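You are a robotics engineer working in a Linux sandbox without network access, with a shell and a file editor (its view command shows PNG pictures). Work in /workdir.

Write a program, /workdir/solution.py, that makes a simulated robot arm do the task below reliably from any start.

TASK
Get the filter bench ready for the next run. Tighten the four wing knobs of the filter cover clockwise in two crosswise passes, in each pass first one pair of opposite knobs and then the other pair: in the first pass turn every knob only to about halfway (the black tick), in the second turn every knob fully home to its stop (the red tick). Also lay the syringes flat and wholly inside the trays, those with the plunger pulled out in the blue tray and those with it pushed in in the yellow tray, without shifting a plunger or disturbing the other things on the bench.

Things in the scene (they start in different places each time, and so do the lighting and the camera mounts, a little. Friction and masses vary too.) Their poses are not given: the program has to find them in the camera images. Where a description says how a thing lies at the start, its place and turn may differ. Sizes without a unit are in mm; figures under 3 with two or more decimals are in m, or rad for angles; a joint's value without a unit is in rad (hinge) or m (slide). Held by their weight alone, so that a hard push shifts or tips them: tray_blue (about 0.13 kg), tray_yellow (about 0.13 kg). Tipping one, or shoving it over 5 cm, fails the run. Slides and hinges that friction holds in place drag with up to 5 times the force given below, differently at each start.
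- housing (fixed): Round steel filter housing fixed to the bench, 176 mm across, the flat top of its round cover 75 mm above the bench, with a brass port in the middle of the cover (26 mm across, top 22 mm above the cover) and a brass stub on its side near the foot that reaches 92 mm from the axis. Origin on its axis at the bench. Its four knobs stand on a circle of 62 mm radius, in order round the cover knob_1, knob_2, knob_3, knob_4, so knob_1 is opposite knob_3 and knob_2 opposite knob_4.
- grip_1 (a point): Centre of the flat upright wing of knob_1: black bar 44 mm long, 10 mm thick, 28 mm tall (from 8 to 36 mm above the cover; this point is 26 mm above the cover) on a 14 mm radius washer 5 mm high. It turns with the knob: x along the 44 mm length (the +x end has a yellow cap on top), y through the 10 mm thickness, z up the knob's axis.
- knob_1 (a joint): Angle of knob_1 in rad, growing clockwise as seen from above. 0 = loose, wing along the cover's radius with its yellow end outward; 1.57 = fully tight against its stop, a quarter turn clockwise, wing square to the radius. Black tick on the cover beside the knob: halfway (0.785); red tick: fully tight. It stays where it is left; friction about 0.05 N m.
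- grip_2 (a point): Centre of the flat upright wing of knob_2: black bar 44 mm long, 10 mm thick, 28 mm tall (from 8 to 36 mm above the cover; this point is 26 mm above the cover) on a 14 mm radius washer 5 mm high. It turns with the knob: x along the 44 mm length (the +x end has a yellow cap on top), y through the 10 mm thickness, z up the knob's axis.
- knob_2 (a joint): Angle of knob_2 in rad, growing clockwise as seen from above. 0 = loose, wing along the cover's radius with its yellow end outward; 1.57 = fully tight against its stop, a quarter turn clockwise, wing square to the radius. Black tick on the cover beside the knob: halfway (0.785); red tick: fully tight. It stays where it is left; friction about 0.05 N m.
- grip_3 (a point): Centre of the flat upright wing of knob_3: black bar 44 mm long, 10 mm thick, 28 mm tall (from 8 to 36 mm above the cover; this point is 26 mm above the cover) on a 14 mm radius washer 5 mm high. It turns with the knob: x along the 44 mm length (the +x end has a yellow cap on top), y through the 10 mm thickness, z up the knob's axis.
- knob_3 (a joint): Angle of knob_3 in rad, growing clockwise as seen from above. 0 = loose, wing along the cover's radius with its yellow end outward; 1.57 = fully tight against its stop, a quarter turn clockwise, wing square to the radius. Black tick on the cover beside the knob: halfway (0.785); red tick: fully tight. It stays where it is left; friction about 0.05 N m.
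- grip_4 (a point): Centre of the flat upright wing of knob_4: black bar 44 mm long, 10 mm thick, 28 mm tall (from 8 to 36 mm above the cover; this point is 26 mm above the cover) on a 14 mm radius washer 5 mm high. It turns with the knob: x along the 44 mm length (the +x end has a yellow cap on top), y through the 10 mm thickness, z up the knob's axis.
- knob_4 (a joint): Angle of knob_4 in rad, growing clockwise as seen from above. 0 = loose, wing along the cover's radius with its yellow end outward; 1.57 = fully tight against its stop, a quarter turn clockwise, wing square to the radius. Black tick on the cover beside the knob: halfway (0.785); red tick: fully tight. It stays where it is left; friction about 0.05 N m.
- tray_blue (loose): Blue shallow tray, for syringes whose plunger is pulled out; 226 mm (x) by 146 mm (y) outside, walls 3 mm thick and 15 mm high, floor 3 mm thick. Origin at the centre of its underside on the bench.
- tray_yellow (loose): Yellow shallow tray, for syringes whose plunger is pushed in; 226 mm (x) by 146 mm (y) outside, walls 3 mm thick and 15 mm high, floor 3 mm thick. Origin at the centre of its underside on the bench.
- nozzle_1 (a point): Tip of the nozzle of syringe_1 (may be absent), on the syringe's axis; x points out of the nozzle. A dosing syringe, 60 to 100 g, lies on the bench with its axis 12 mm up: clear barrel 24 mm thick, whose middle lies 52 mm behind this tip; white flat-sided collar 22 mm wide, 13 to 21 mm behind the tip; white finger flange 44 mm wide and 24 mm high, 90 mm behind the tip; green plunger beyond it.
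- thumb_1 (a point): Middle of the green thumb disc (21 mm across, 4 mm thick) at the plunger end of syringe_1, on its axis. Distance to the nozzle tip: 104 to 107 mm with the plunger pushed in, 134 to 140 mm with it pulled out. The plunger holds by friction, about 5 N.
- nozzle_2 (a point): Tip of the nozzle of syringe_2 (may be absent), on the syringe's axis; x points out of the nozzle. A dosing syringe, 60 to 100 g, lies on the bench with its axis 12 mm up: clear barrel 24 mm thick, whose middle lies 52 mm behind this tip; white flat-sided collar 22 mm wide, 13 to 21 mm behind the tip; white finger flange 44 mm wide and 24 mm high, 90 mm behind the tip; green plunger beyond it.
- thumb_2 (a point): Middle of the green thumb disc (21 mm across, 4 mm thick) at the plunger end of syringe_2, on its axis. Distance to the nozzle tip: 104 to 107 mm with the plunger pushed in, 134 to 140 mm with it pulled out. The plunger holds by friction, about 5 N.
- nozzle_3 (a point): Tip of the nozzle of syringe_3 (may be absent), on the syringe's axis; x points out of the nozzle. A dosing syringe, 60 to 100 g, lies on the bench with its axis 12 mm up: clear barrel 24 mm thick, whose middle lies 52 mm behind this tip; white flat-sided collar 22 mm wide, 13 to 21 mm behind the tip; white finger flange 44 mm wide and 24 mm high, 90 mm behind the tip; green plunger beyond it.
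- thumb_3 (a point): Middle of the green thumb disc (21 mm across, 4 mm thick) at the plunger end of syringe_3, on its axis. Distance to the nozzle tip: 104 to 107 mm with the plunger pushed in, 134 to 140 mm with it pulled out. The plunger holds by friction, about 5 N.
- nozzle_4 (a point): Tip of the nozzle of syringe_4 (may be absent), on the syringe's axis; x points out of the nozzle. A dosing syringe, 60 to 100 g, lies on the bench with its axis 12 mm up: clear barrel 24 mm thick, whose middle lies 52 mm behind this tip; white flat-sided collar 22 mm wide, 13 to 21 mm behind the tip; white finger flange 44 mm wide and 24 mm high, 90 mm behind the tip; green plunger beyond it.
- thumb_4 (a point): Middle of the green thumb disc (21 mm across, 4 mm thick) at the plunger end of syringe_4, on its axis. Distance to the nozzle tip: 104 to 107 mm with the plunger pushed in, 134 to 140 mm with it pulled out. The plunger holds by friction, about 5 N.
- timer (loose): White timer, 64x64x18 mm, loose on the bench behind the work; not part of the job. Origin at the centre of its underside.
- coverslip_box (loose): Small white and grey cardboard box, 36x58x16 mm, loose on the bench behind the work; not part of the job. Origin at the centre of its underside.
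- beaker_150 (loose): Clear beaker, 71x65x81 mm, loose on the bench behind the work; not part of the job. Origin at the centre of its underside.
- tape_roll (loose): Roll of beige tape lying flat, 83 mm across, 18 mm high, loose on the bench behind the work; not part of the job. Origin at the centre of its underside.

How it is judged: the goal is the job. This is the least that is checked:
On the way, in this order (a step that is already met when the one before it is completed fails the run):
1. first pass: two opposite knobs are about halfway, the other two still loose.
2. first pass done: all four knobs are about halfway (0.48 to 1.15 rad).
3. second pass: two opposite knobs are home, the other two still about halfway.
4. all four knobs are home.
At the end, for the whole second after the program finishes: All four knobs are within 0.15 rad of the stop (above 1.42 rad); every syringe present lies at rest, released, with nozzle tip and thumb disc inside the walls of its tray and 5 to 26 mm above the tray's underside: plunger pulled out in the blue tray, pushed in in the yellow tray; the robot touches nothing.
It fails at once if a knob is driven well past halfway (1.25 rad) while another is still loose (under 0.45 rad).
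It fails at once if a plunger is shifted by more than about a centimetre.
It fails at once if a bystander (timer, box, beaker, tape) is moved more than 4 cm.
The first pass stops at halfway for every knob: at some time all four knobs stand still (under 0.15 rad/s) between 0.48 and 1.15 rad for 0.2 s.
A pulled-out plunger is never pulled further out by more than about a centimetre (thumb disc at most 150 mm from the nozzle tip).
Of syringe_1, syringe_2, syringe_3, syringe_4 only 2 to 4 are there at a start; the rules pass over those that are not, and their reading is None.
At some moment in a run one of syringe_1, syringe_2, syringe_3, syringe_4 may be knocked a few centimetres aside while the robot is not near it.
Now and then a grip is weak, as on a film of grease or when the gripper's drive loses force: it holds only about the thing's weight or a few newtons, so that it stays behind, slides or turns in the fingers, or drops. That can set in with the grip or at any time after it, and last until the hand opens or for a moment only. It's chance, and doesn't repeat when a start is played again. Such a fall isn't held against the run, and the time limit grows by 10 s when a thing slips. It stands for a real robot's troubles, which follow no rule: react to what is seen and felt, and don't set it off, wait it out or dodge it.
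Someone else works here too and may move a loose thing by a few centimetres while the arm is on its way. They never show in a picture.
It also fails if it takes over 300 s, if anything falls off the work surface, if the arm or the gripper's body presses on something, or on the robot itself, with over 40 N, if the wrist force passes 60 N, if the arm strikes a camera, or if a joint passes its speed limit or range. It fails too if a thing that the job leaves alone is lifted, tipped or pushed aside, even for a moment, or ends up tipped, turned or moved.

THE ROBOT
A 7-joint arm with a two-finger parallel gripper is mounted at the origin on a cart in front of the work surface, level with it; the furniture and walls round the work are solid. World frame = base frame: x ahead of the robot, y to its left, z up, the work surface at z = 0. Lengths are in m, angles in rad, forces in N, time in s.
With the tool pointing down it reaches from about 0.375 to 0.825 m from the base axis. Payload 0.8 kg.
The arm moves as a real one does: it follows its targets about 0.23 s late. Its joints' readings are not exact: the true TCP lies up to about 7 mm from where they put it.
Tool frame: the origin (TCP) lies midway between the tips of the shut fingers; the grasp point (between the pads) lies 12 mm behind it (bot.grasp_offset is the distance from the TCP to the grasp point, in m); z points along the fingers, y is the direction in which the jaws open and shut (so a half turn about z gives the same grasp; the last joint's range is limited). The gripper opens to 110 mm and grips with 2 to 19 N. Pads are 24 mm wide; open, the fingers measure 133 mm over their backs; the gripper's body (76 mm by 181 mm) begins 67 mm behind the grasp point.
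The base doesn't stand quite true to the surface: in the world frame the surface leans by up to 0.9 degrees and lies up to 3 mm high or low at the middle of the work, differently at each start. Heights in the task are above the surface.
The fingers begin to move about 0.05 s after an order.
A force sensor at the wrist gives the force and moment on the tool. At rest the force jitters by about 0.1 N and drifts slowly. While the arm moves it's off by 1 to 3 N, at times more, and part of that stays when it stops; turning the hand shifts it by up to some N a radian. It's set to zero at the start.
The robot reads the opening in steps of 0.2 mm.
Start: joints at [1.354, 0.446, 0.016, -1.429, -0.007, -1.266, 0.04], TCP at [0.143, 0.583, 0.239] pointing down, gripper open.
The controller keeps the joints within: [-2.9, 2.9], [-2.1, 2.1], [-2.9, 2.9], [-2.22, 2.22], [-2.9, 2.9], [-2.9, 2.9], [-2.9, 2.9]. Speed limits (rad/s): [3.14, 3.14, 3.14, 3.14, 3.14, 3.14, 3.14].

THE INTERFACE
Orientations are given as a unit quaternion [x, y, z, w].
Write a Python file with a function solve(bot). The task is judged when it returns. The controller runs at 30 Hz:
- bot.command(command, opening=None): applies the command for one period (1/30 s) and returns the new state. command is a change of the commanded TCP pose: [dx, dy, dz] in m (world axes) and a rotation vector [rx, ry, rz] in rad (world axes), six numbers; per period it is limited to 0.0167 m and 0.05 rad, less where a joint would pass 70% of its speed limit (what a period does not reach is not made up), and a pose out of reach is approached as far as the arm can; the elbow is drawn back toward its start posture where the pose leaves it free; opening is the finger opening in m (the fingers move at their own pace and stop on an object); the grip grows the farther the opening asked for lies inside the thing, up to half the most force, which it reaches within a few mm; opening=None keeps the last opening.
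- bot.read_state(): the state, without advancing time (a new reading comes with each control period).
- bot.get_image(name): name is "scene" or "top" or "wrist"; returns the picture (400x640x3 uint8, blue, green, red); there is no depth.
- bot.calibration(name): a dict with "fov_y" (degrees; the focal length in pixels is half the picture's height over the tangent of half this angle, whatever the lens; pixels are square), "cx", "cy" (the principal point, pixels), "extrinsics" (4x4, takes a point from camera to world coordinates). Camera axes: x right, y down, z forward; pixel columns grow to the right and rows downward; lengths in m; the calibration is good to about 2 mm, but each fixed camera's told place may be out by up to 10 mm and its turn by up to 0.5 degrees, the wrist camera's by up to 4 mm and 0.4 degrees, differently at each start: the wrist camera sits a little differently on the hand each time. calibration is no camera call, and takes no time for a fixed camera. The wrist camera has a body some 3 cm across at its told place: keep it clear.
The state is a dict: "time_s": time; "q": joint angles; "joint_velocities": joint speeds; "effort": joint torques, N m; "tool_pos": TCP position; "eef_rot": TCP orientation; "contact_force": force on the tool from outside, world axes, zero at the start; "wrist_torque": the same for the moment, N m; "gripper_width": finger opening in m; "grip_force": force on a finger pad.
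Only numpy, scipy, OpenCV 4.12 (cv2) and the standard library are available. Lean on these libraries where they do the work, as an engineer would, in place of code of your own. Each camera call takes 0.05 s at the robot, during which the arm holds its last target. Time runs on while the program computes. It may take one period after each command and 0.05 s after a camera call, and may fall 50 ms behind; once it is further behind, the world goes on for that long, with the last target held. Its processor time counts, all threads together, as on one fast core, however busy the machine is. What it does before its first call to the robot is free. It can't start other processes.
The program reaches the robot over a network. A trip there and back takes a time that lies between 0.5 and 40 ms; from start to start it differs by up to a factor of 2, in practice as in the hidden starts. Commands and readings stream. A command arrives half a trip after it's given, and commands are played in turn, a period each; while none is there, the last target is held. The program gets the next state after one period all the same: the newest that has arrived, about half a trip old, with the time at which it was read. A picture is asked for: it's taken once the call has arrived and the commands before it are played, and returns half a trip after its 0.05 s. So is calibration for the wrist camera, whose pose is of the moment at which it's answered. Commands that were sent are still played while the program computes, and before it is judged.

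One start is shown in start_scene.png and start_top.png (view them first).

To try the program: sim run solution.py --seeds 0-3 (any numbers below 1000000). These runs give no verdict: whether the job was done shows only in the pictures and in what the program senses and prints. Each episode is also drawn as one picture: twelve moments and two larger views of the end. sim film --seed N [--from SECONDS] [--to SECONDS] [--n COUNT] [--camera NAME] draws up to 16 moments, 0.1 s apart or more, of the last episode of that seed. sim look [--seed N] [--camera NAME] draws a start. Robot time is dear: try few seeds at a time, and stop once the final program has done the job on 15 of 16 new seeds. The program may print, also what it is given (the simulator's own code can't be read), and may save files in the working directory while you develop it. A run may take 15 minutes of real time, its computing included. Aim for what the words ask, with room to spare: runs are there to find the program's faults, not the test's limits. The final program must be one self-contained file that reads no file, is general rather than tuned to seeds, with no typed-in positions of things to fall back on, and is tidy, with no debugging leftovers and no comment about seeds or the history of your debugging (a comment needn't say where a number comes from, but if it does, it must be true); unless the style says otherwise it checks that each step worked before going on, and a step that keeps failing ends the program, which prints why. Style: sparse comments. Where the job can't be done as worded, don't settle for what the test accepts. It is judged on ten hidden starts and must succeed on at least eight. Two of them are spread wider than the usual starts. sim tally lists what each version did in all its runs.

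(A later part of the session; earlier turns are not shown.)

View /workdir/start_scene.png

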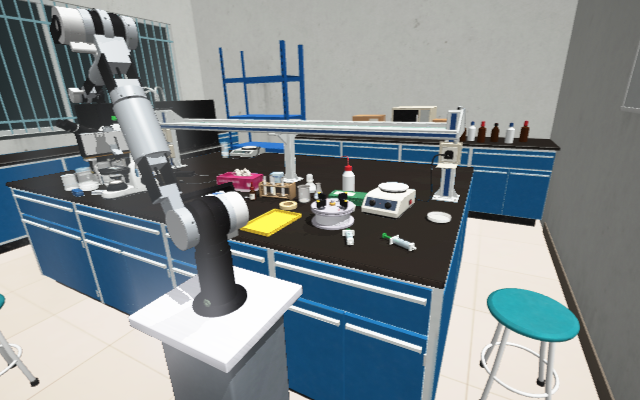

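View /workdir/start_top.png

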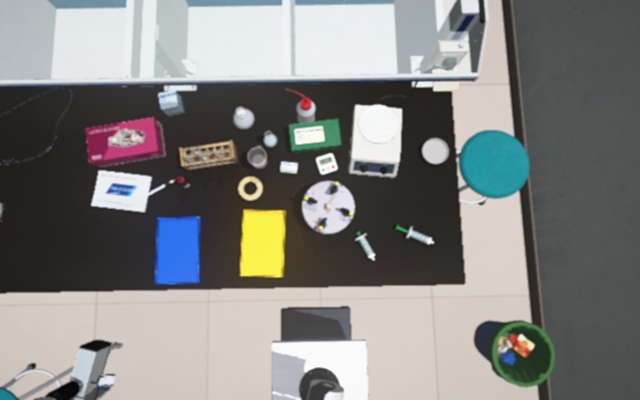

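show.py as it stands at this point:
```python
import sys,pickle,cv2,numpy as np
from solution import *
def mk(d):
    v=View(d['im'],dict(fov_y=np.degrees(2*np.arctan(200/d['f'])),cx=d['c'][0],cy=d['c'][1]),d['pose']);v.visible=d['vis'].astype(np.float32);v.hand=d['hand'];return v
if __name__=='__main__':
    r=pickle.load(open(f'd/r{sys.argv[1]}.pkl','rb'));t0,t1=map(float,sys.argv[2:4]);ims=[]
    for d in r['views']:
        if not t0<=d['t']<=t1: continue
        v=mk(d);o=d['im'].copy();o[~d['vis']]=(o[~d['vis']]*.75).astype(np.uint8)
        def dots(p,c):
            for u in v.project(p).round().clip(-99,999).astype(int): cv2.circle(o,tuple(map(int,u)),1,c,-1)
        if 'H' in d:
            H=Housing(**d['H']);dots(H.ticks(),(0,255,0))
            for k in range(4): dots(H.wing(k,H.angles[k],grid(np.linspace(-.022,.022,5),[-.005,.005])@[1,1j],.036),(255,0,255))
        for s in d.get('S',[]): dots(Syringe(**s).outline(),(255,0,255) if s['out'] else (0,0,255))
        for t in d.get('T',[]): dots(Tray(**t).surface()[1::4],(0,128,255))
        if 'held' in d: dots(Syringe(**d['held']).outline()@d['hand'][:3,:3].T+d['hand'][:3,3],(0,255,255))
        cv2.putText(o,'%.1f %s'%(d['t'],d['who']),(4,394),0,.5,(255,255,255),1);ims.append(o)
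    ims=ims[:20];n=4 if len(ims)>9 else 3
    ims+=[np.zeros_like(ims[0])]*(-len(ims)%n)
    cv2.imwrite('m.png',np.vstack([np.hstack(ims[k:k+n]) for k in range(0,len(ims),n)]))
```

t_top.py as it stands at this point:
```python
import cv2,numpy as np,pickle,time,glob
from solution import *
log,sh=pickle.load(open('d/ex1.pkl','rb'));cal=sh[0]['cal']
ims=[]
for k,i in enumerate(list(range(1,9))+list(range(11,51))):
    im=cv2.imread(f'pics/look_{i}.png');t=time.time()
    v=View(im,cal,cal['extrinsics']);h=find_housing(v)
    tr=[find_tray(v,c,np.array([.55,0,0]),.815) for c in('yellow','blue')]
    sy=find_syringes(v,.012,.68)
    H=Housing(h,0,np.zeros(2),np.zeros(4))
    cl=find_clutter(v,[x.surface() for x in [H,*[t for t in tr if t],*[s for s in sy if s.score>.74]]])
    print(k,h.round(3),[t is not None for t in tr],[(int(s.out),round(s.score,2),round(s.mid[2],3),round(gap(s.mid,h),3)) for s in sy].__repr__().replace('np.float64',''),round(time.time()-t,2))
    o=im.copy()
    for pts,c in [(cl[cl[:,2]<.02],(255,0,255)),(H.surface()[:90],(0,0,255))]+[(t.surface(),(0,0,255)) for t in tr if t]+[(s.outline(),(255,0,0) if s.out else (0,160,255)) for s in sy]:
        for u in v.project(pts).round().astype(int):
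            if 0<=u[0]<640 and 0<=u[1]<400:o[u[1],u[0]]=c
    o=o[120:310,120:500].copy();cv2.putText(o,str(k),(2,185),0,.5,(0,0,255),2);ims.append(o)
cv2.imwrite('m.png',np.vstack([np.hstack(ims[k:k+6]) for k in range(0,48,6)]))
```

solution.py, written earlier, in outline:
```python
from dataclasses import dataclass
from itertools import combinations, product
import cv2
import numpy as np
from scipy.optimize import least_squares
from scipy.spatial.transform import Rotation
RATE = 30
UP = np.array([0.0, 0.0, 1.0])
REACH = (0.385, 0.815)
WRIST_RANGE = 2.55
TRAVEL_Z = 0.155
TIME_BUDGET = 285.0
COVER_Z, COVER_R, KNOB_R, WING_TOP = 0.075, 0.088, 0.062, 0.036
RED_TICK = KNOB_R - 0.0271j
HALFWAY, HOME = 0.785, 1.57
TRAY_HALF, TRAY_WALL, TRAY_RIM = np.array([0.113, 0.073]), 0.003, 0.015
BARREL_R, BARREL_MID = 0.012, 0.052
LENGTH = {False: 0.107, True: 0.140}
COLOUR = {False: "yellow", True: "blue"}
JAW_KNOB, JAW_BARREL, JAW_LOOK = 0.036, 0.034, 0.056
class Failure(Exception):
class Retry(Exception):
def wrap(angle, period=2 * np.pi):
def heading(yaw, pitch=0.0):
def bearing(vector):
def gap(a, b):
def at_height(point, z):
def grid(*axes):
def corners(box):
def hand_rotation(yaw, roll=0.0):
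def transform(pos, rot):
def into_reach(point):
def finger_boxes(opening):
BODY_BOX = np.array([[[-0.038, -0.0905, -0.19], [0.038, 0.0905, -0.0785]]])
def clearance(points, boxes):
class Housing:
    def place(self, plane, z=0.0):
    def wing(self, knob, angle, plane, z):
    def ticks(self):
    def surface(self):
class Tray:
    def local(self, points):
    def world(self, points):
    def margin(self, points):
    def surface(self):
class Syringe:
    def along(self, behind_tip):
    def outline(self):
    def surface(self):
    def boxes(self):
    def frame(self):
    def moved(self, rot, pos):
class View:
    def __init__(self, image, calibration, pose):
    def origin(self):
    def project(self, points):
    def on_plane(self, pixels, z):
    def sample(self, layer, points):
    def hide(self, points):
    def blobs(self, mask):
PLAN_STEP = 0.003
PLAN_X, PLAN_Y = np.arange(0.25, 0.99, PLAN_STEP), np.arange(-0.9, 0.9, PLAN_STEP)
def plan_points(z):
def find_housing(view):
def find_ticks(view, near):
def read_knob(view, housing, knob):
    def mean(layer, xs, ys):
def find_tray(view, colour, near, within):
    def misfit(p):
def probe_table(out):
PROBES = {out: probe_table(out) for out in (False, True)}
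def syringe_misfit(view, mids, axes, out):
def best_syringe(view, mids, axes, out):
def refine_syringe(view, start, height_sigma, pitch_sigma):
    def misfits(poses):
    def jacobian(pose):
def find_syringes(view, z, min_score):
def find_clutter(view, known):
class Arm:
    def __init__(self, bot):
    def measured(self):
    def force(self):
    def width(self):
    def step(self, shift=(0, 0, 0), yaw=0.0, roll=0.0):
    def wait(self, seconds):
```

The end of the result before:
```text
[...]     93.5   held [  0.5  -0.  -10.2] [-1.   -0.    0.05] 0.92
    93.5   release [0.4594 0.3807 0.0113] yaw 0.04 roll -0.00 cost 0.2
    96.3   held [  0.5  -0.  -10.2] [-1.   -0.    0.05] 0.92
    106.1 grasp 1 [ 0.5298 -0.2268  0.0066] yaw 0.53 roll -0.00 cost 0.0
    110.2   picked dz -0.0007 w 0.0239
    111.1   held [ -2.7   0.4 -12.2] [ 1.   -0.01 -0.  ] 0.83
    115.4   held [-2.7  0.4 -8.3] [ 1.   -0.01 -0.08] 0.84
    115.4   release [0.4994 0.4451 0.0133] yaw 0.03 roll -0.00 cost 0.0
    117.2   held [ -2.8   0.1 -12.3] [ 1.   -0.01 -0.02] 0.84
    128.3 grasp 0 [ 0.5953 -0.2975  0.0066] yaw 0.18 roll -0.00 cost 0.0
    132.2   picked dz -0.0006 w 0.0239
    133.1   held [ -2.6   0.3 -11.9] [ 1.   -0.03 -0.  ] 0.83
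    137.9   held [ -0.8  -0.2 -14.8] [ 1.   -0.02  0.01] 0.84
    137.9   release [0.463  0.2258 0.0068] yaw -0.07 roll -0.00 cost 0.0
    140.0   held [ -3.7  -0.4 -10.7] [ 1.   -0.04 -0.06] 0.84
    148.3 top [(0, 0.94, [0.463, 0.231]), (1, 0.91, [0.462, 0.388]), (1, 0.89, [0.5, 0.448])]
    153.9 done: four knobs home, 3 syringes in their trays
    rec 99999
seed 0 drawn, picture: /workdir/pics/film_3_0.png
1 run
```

```bash
cd /workdir; python3 show.py 99999 0 80; cp m.png m2.png; python3 show.py 99999 80 200; python3 t_top.py >/dev/null;  python3 show.py 99999 80 200
```

View /workdir/m2.png

View /workdir/m.png

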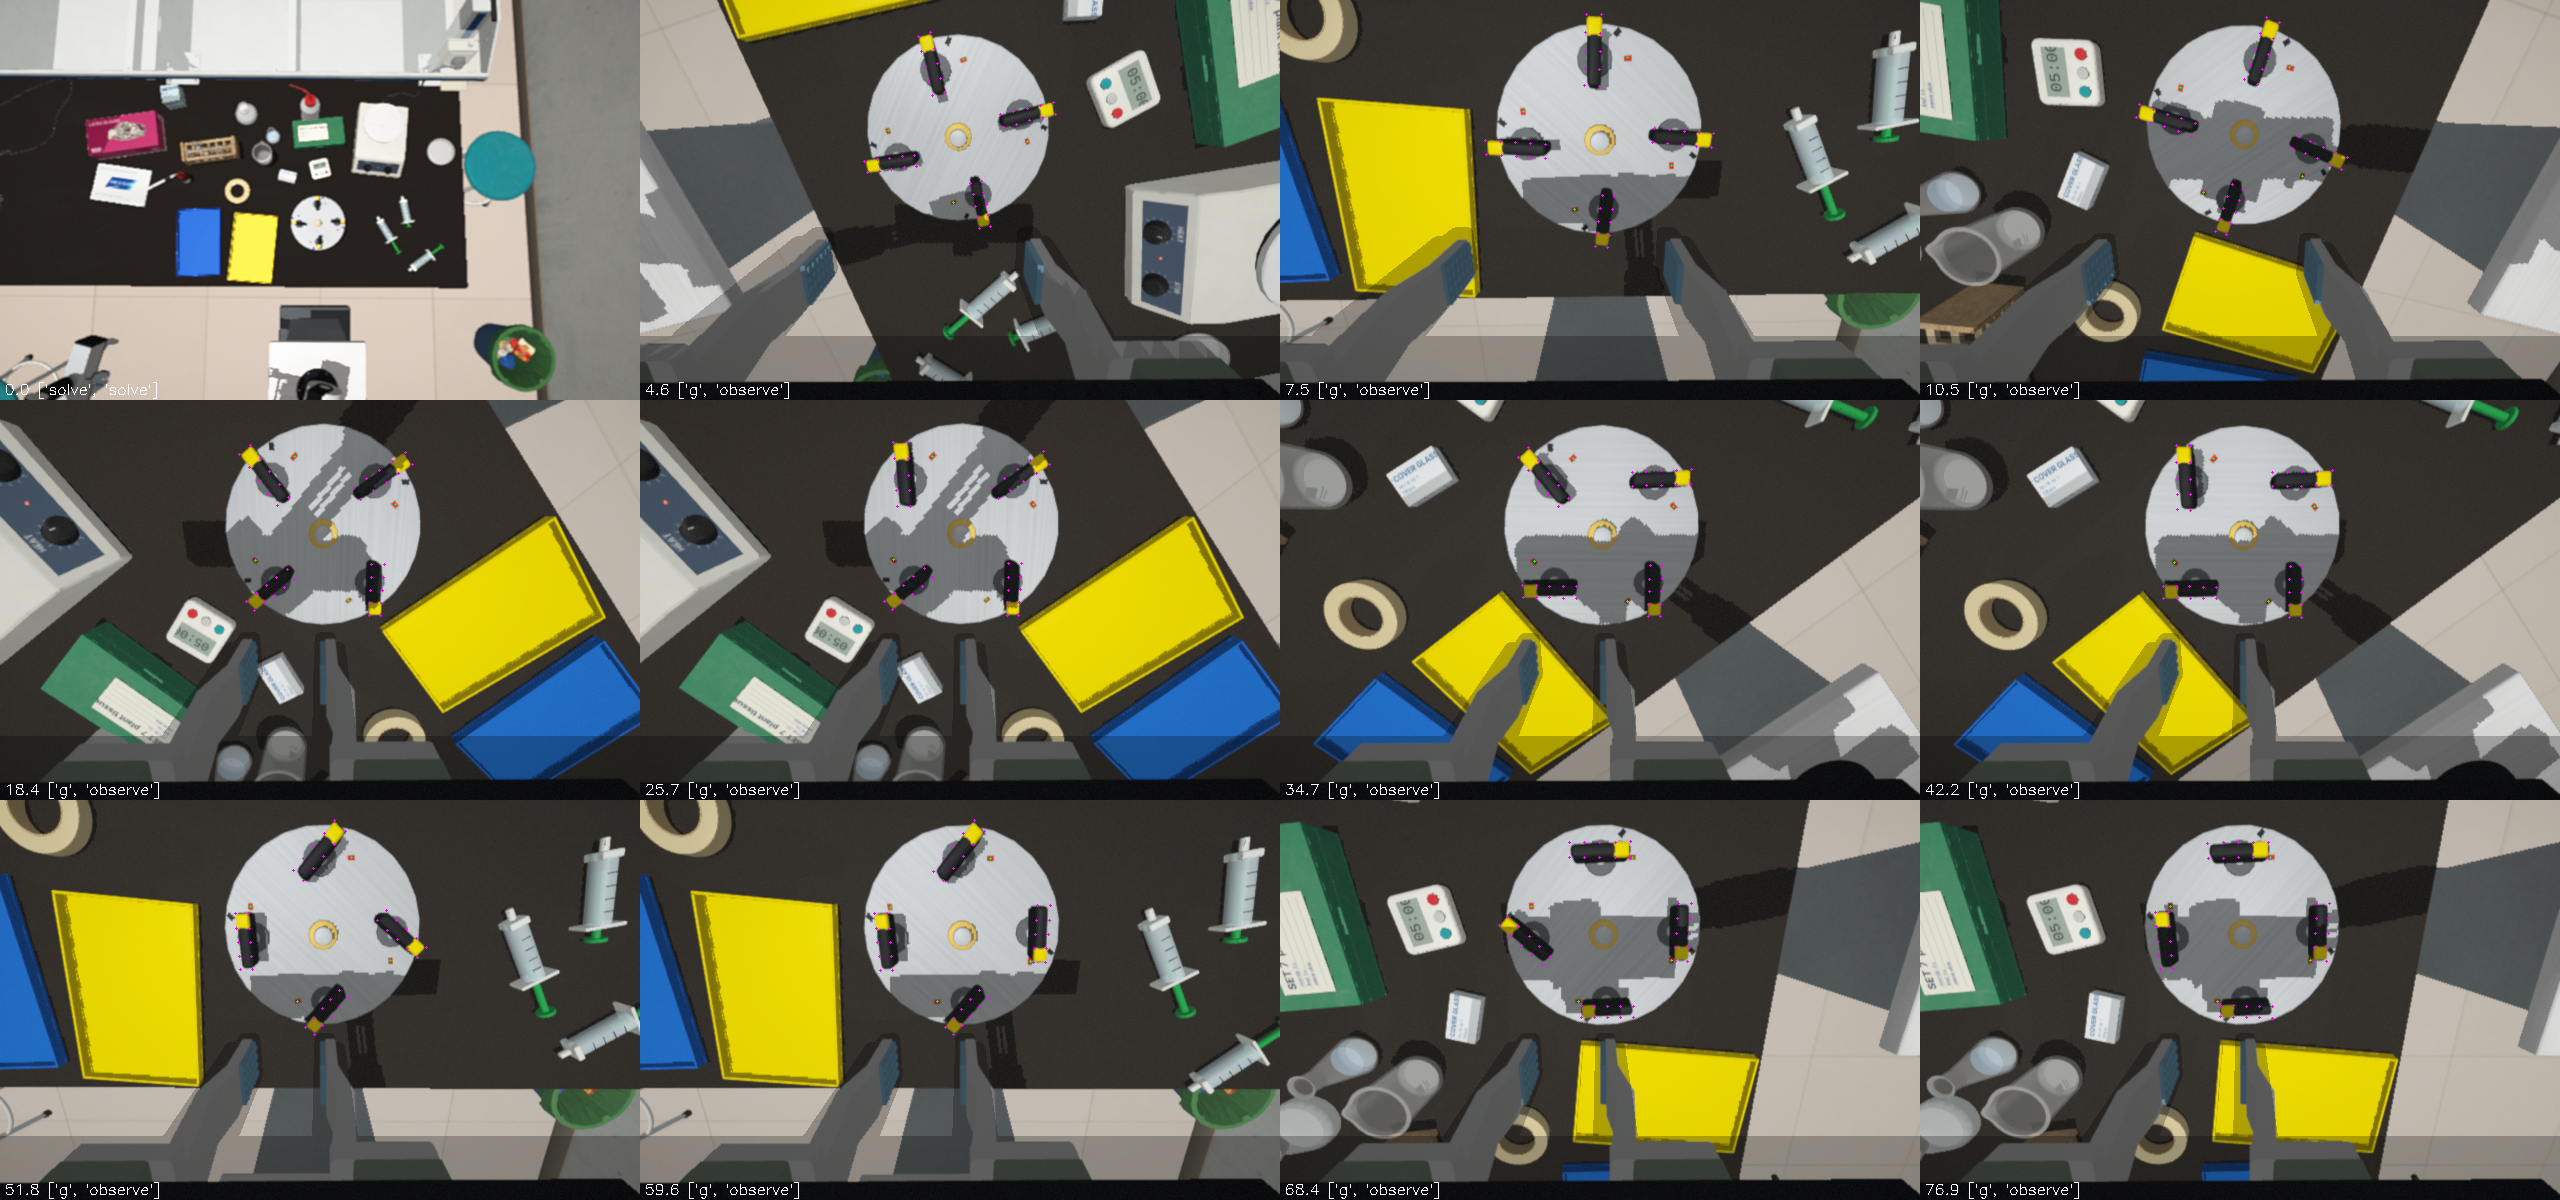

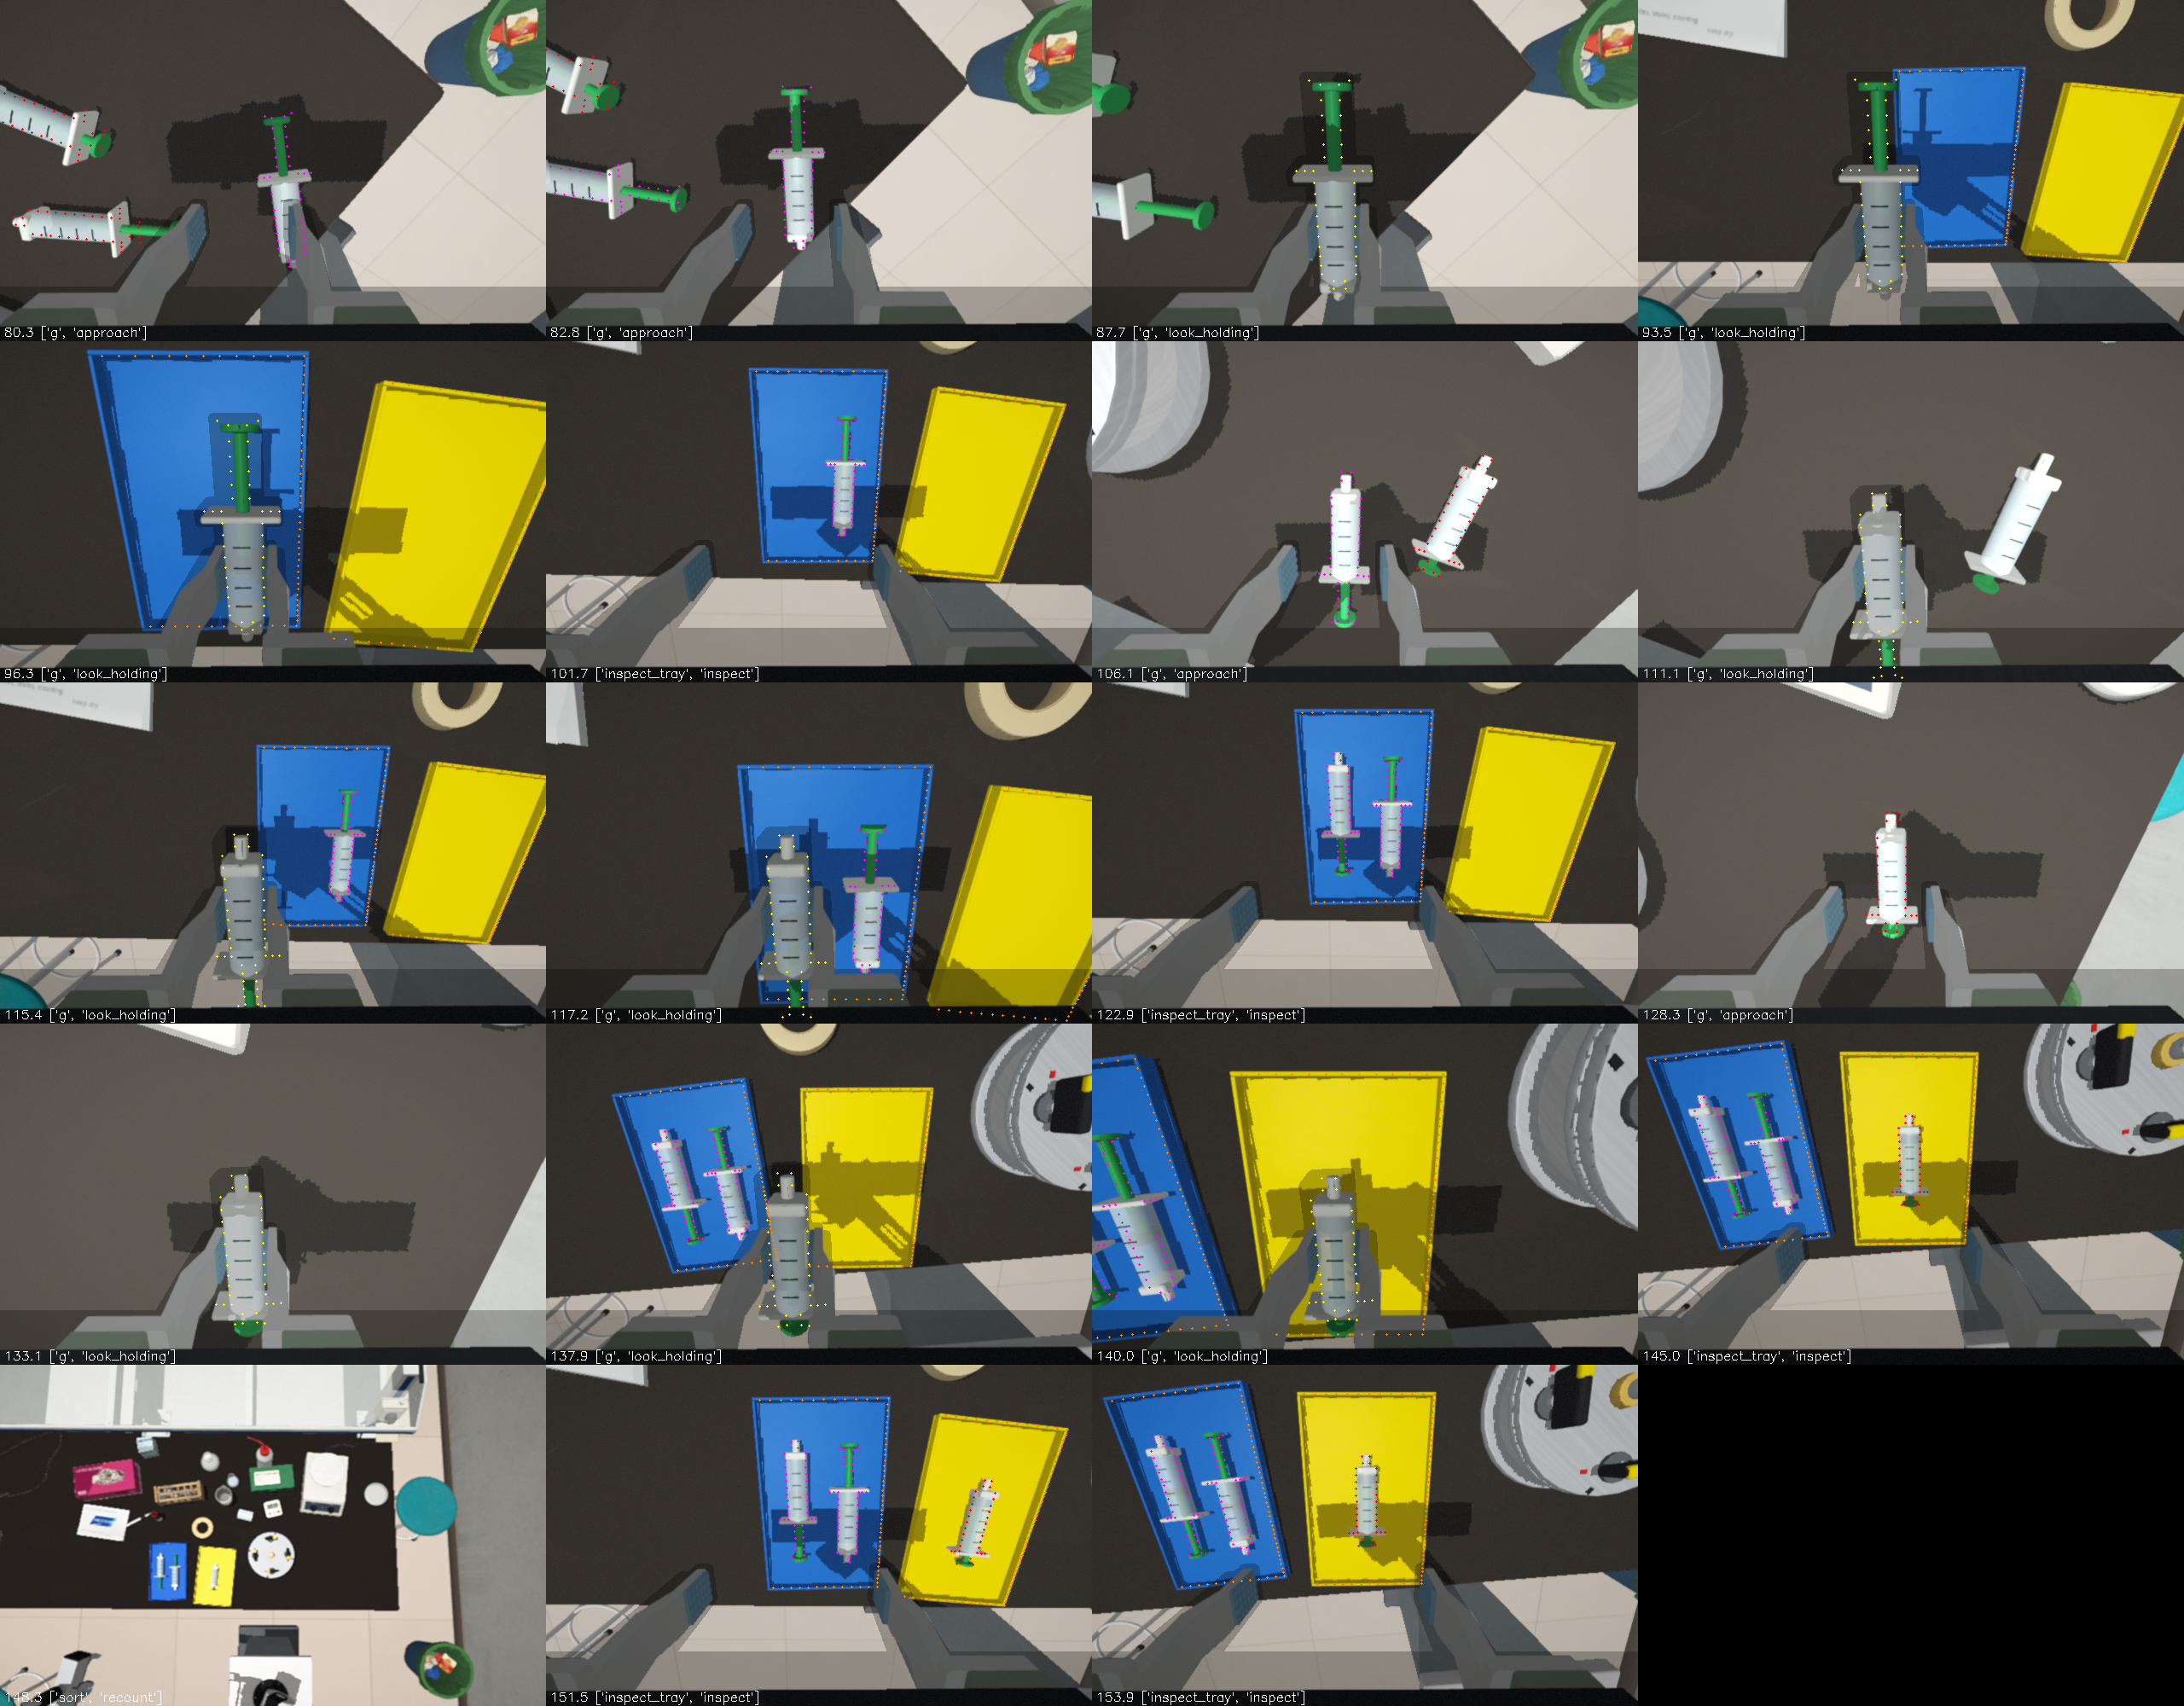

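```bash
cd /workdir; cat > t2.py <<'E'
import cv2,numpy as np,pickle
import solution as S
from solution import *
np.set_printoptions(precision=3,suppress=True,linewidth=170)
log,sh=pickle.load(open('d/ex1.pkl','rb'));cal=sh[0]['cal']
ls=S.least_squares
def f(*a,**k):
    r=ls(*a,**k);print(r.x,np.percentile(r.fun,[5,25,50,75,95]),r.nfev);return r
S.least_squares=f
for i in (1,3,6,7):
    v=View(cv2.imread(f'pics/look_{i}.png'),cal,cal['extrinsics']);print(i,find_tray(v,'blue',np.array([.55,0,0]),.815))
r=pickle.load(open('d/r99999.pkl','rb'));L=np.array(r['log'])
for t0,t1 in((47.0,50),):
  for l in L[(L[:,0]>t0)&(L[:,0]<t1)][::3]: print(l[[0,4]],l[9:15],l[15]*1e3,l[16],l[23])
E
python3 t2.py
```

```text
[0.487 0.412 0.026 0.377] [-0.002 -0.001 -0.     0.001  0.002] 9
1 Tray(centre=array([0.487, 0.412, 0.   ]), yaw=np.float64(0.026487555218411174))
[ 0.79  -0.616  1.501  0.64 ] [-0.011 -0.003  0.007  0.033  0.041] 23
3 None
[ 0.759 -0.612  1.523  0.624] [-0.012 -0.003  0.006  0.031  0.046] 36
6 None
[ 0.761 -0.622  1.543  0.633] [-0.011 -0.002  0.01   0.034  0.041] 75
7 None
[47.025  0.844] [ 2.168 -0.808 -0.027 -0.021 -0.078 -0.011] 18.37 0.0 -0.6668343532582486
[47.125  0.844] [ 4.51  -0.365  1.136  0.138 -0.586  0.104] 10.187 9.420169740915298 -0.6692786709154125
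[47.225  0.842] [ 6.265 -1.474  0.997 -0.088 -0.826  0.113] 10.187 9.421221613883972 -0.6700025558317997
[47.325  0.821] [ 7.593 -1.167  1.759 -0.097 -1.09   0.123] 10.187 9.425284042954445 -0.6705361239824552
[47.425  0.777] [ 8.447 -1.543  1.724 -0.09  -1.204  0.112] 10.187 9.426894262433052 -0.6683850037318859
[47.525  0.716] [ 8.097 -1.529  1.124 -0.111 -1.137  0.12 ] 10.187 9.429103508591652 -0.6514074017728039
[47.625  0.64 ] [ 7.161 -1.863  1.832 -0.118 -1.038  0.125] 10.187 9.432386308908463 -0.6191800345432282
[47.725  0.555] [ 7.186 -1.513  2.847 -0.112 -0.91   0.131] 10.187 9.43688839673996 -0.5720977206898556
[47.825  0.464] [ 8.498 -1.462  3.085 -0.096 -0.951  0.119] 10.187 9.440636336803436 -0.5122049280847245
[47.925  0.372] [ 8.89  -1.825  2.19  -0.111 -0.963  0.112] 10.187 9.444883614778519 -0.4425564568446885
[48.025  0.283] [ 8.156 -2.021  4.138 -0.121 -0.96   0.119] 10.187 9.449157267808914 -0.3665316213657421
[48.125  0.201] [ 7.932 -2.927  2.041 -0.117 -0.928  0.116] 10.187 9.45332407951355 -0.2876977648955291
[48.225  0.129] [ 7.905 -3.95   2.088 -0.126 -0.937  0.108] 10.187 9.457294195890427 -0.20965865891100938
[48.325  0.073] [ 8.262 -4.045  3.023 -0.138 -0.936  0.105] 10.187 9.460668861865997 -0.1361330540752528
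[48.425  0.036] [ 8.671 -4.155  2.303 -0.149 -0.92   0.1  ] 10.187 9.463482052087784 -0.07076891212432161
[48.525  0.023] [ 7.615 -4.595  2.693 -0.143 -0.906  0.097] 10.187 9.465372562408447 -0.017282790537682665
[48.625  0.023] [ 8.345 -5.312  2.667 -0.141 -0.902  0.09 ] 10.187 9.46669489145279 0.020688345309938117
[48.725  0.023] [ 8.704 -5.061  1.914 -0.166 -0.976  0.092] 10.187 9.475851953029633 0.043852165981445895
[48.825  0.023] [ 8.53  -5.035  0.636 -0.224 -1.027  0.176] 10.354000000000001 9.603753536939621 0.055492090758256216
[48.925  0.023] [ 8.991 -4.682 -0.013 -0.144 -1.066  0.21 ] 10.520999999999999 9.714055806398392 0.061827981990919094
[49.025  0.023] [ 3.923 -4.345 -0.223 -0.152 -0.116 -0.05 ] 19.205 0.0 0.06837116681330664
[49.125  0.023] [ 3.762 -4.233  0.168 -0.156 -0.125 -0.045] 32.06399999999999 0.0 0.07072862695717408
[49.225  0.023] [ 3.42  -3.709  0.086 -0.149 -0.143 -0.041] 35.571 0.0 0.0726651614938606
[49.325  0.023] [ 3.883 -3.86   0.4   -0.158 -0.144 -0.046] 35.905 0.0 0.07440704550423659
[49.425  0.023] [ 3.874 -4.365 -0.027 -0.151 -0.15  -0.042] 36.072 0.0 0.07604125997913941
[49.525  0.023] [ 3.931 -4.42   0.257 -0.151 -0.164 -0.045] 36.072 0.0 0.077899423158019
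[49.625  0.023] [ 3.348 -3.876 -0.506 -0.178 -0.125 -0.047] 36.072 0.0 0.08037214484953006
[49.725  0.023] [ 3.461 -5.148  0.914 -0.155 -0.133 -0.04 ] 36.072 0.0 0.08346784217284252
[49.825  0.023] [ 3.934 -4.093  0.058 -0.159 -0.145 -0.047] 36.072 0.0 0.08670653045312246
[49.925  0.023] [ 4.528 -2.739  0.101 -0.158 -0.164 -0.051] 36.072 0.0 0.08928064254392135
```

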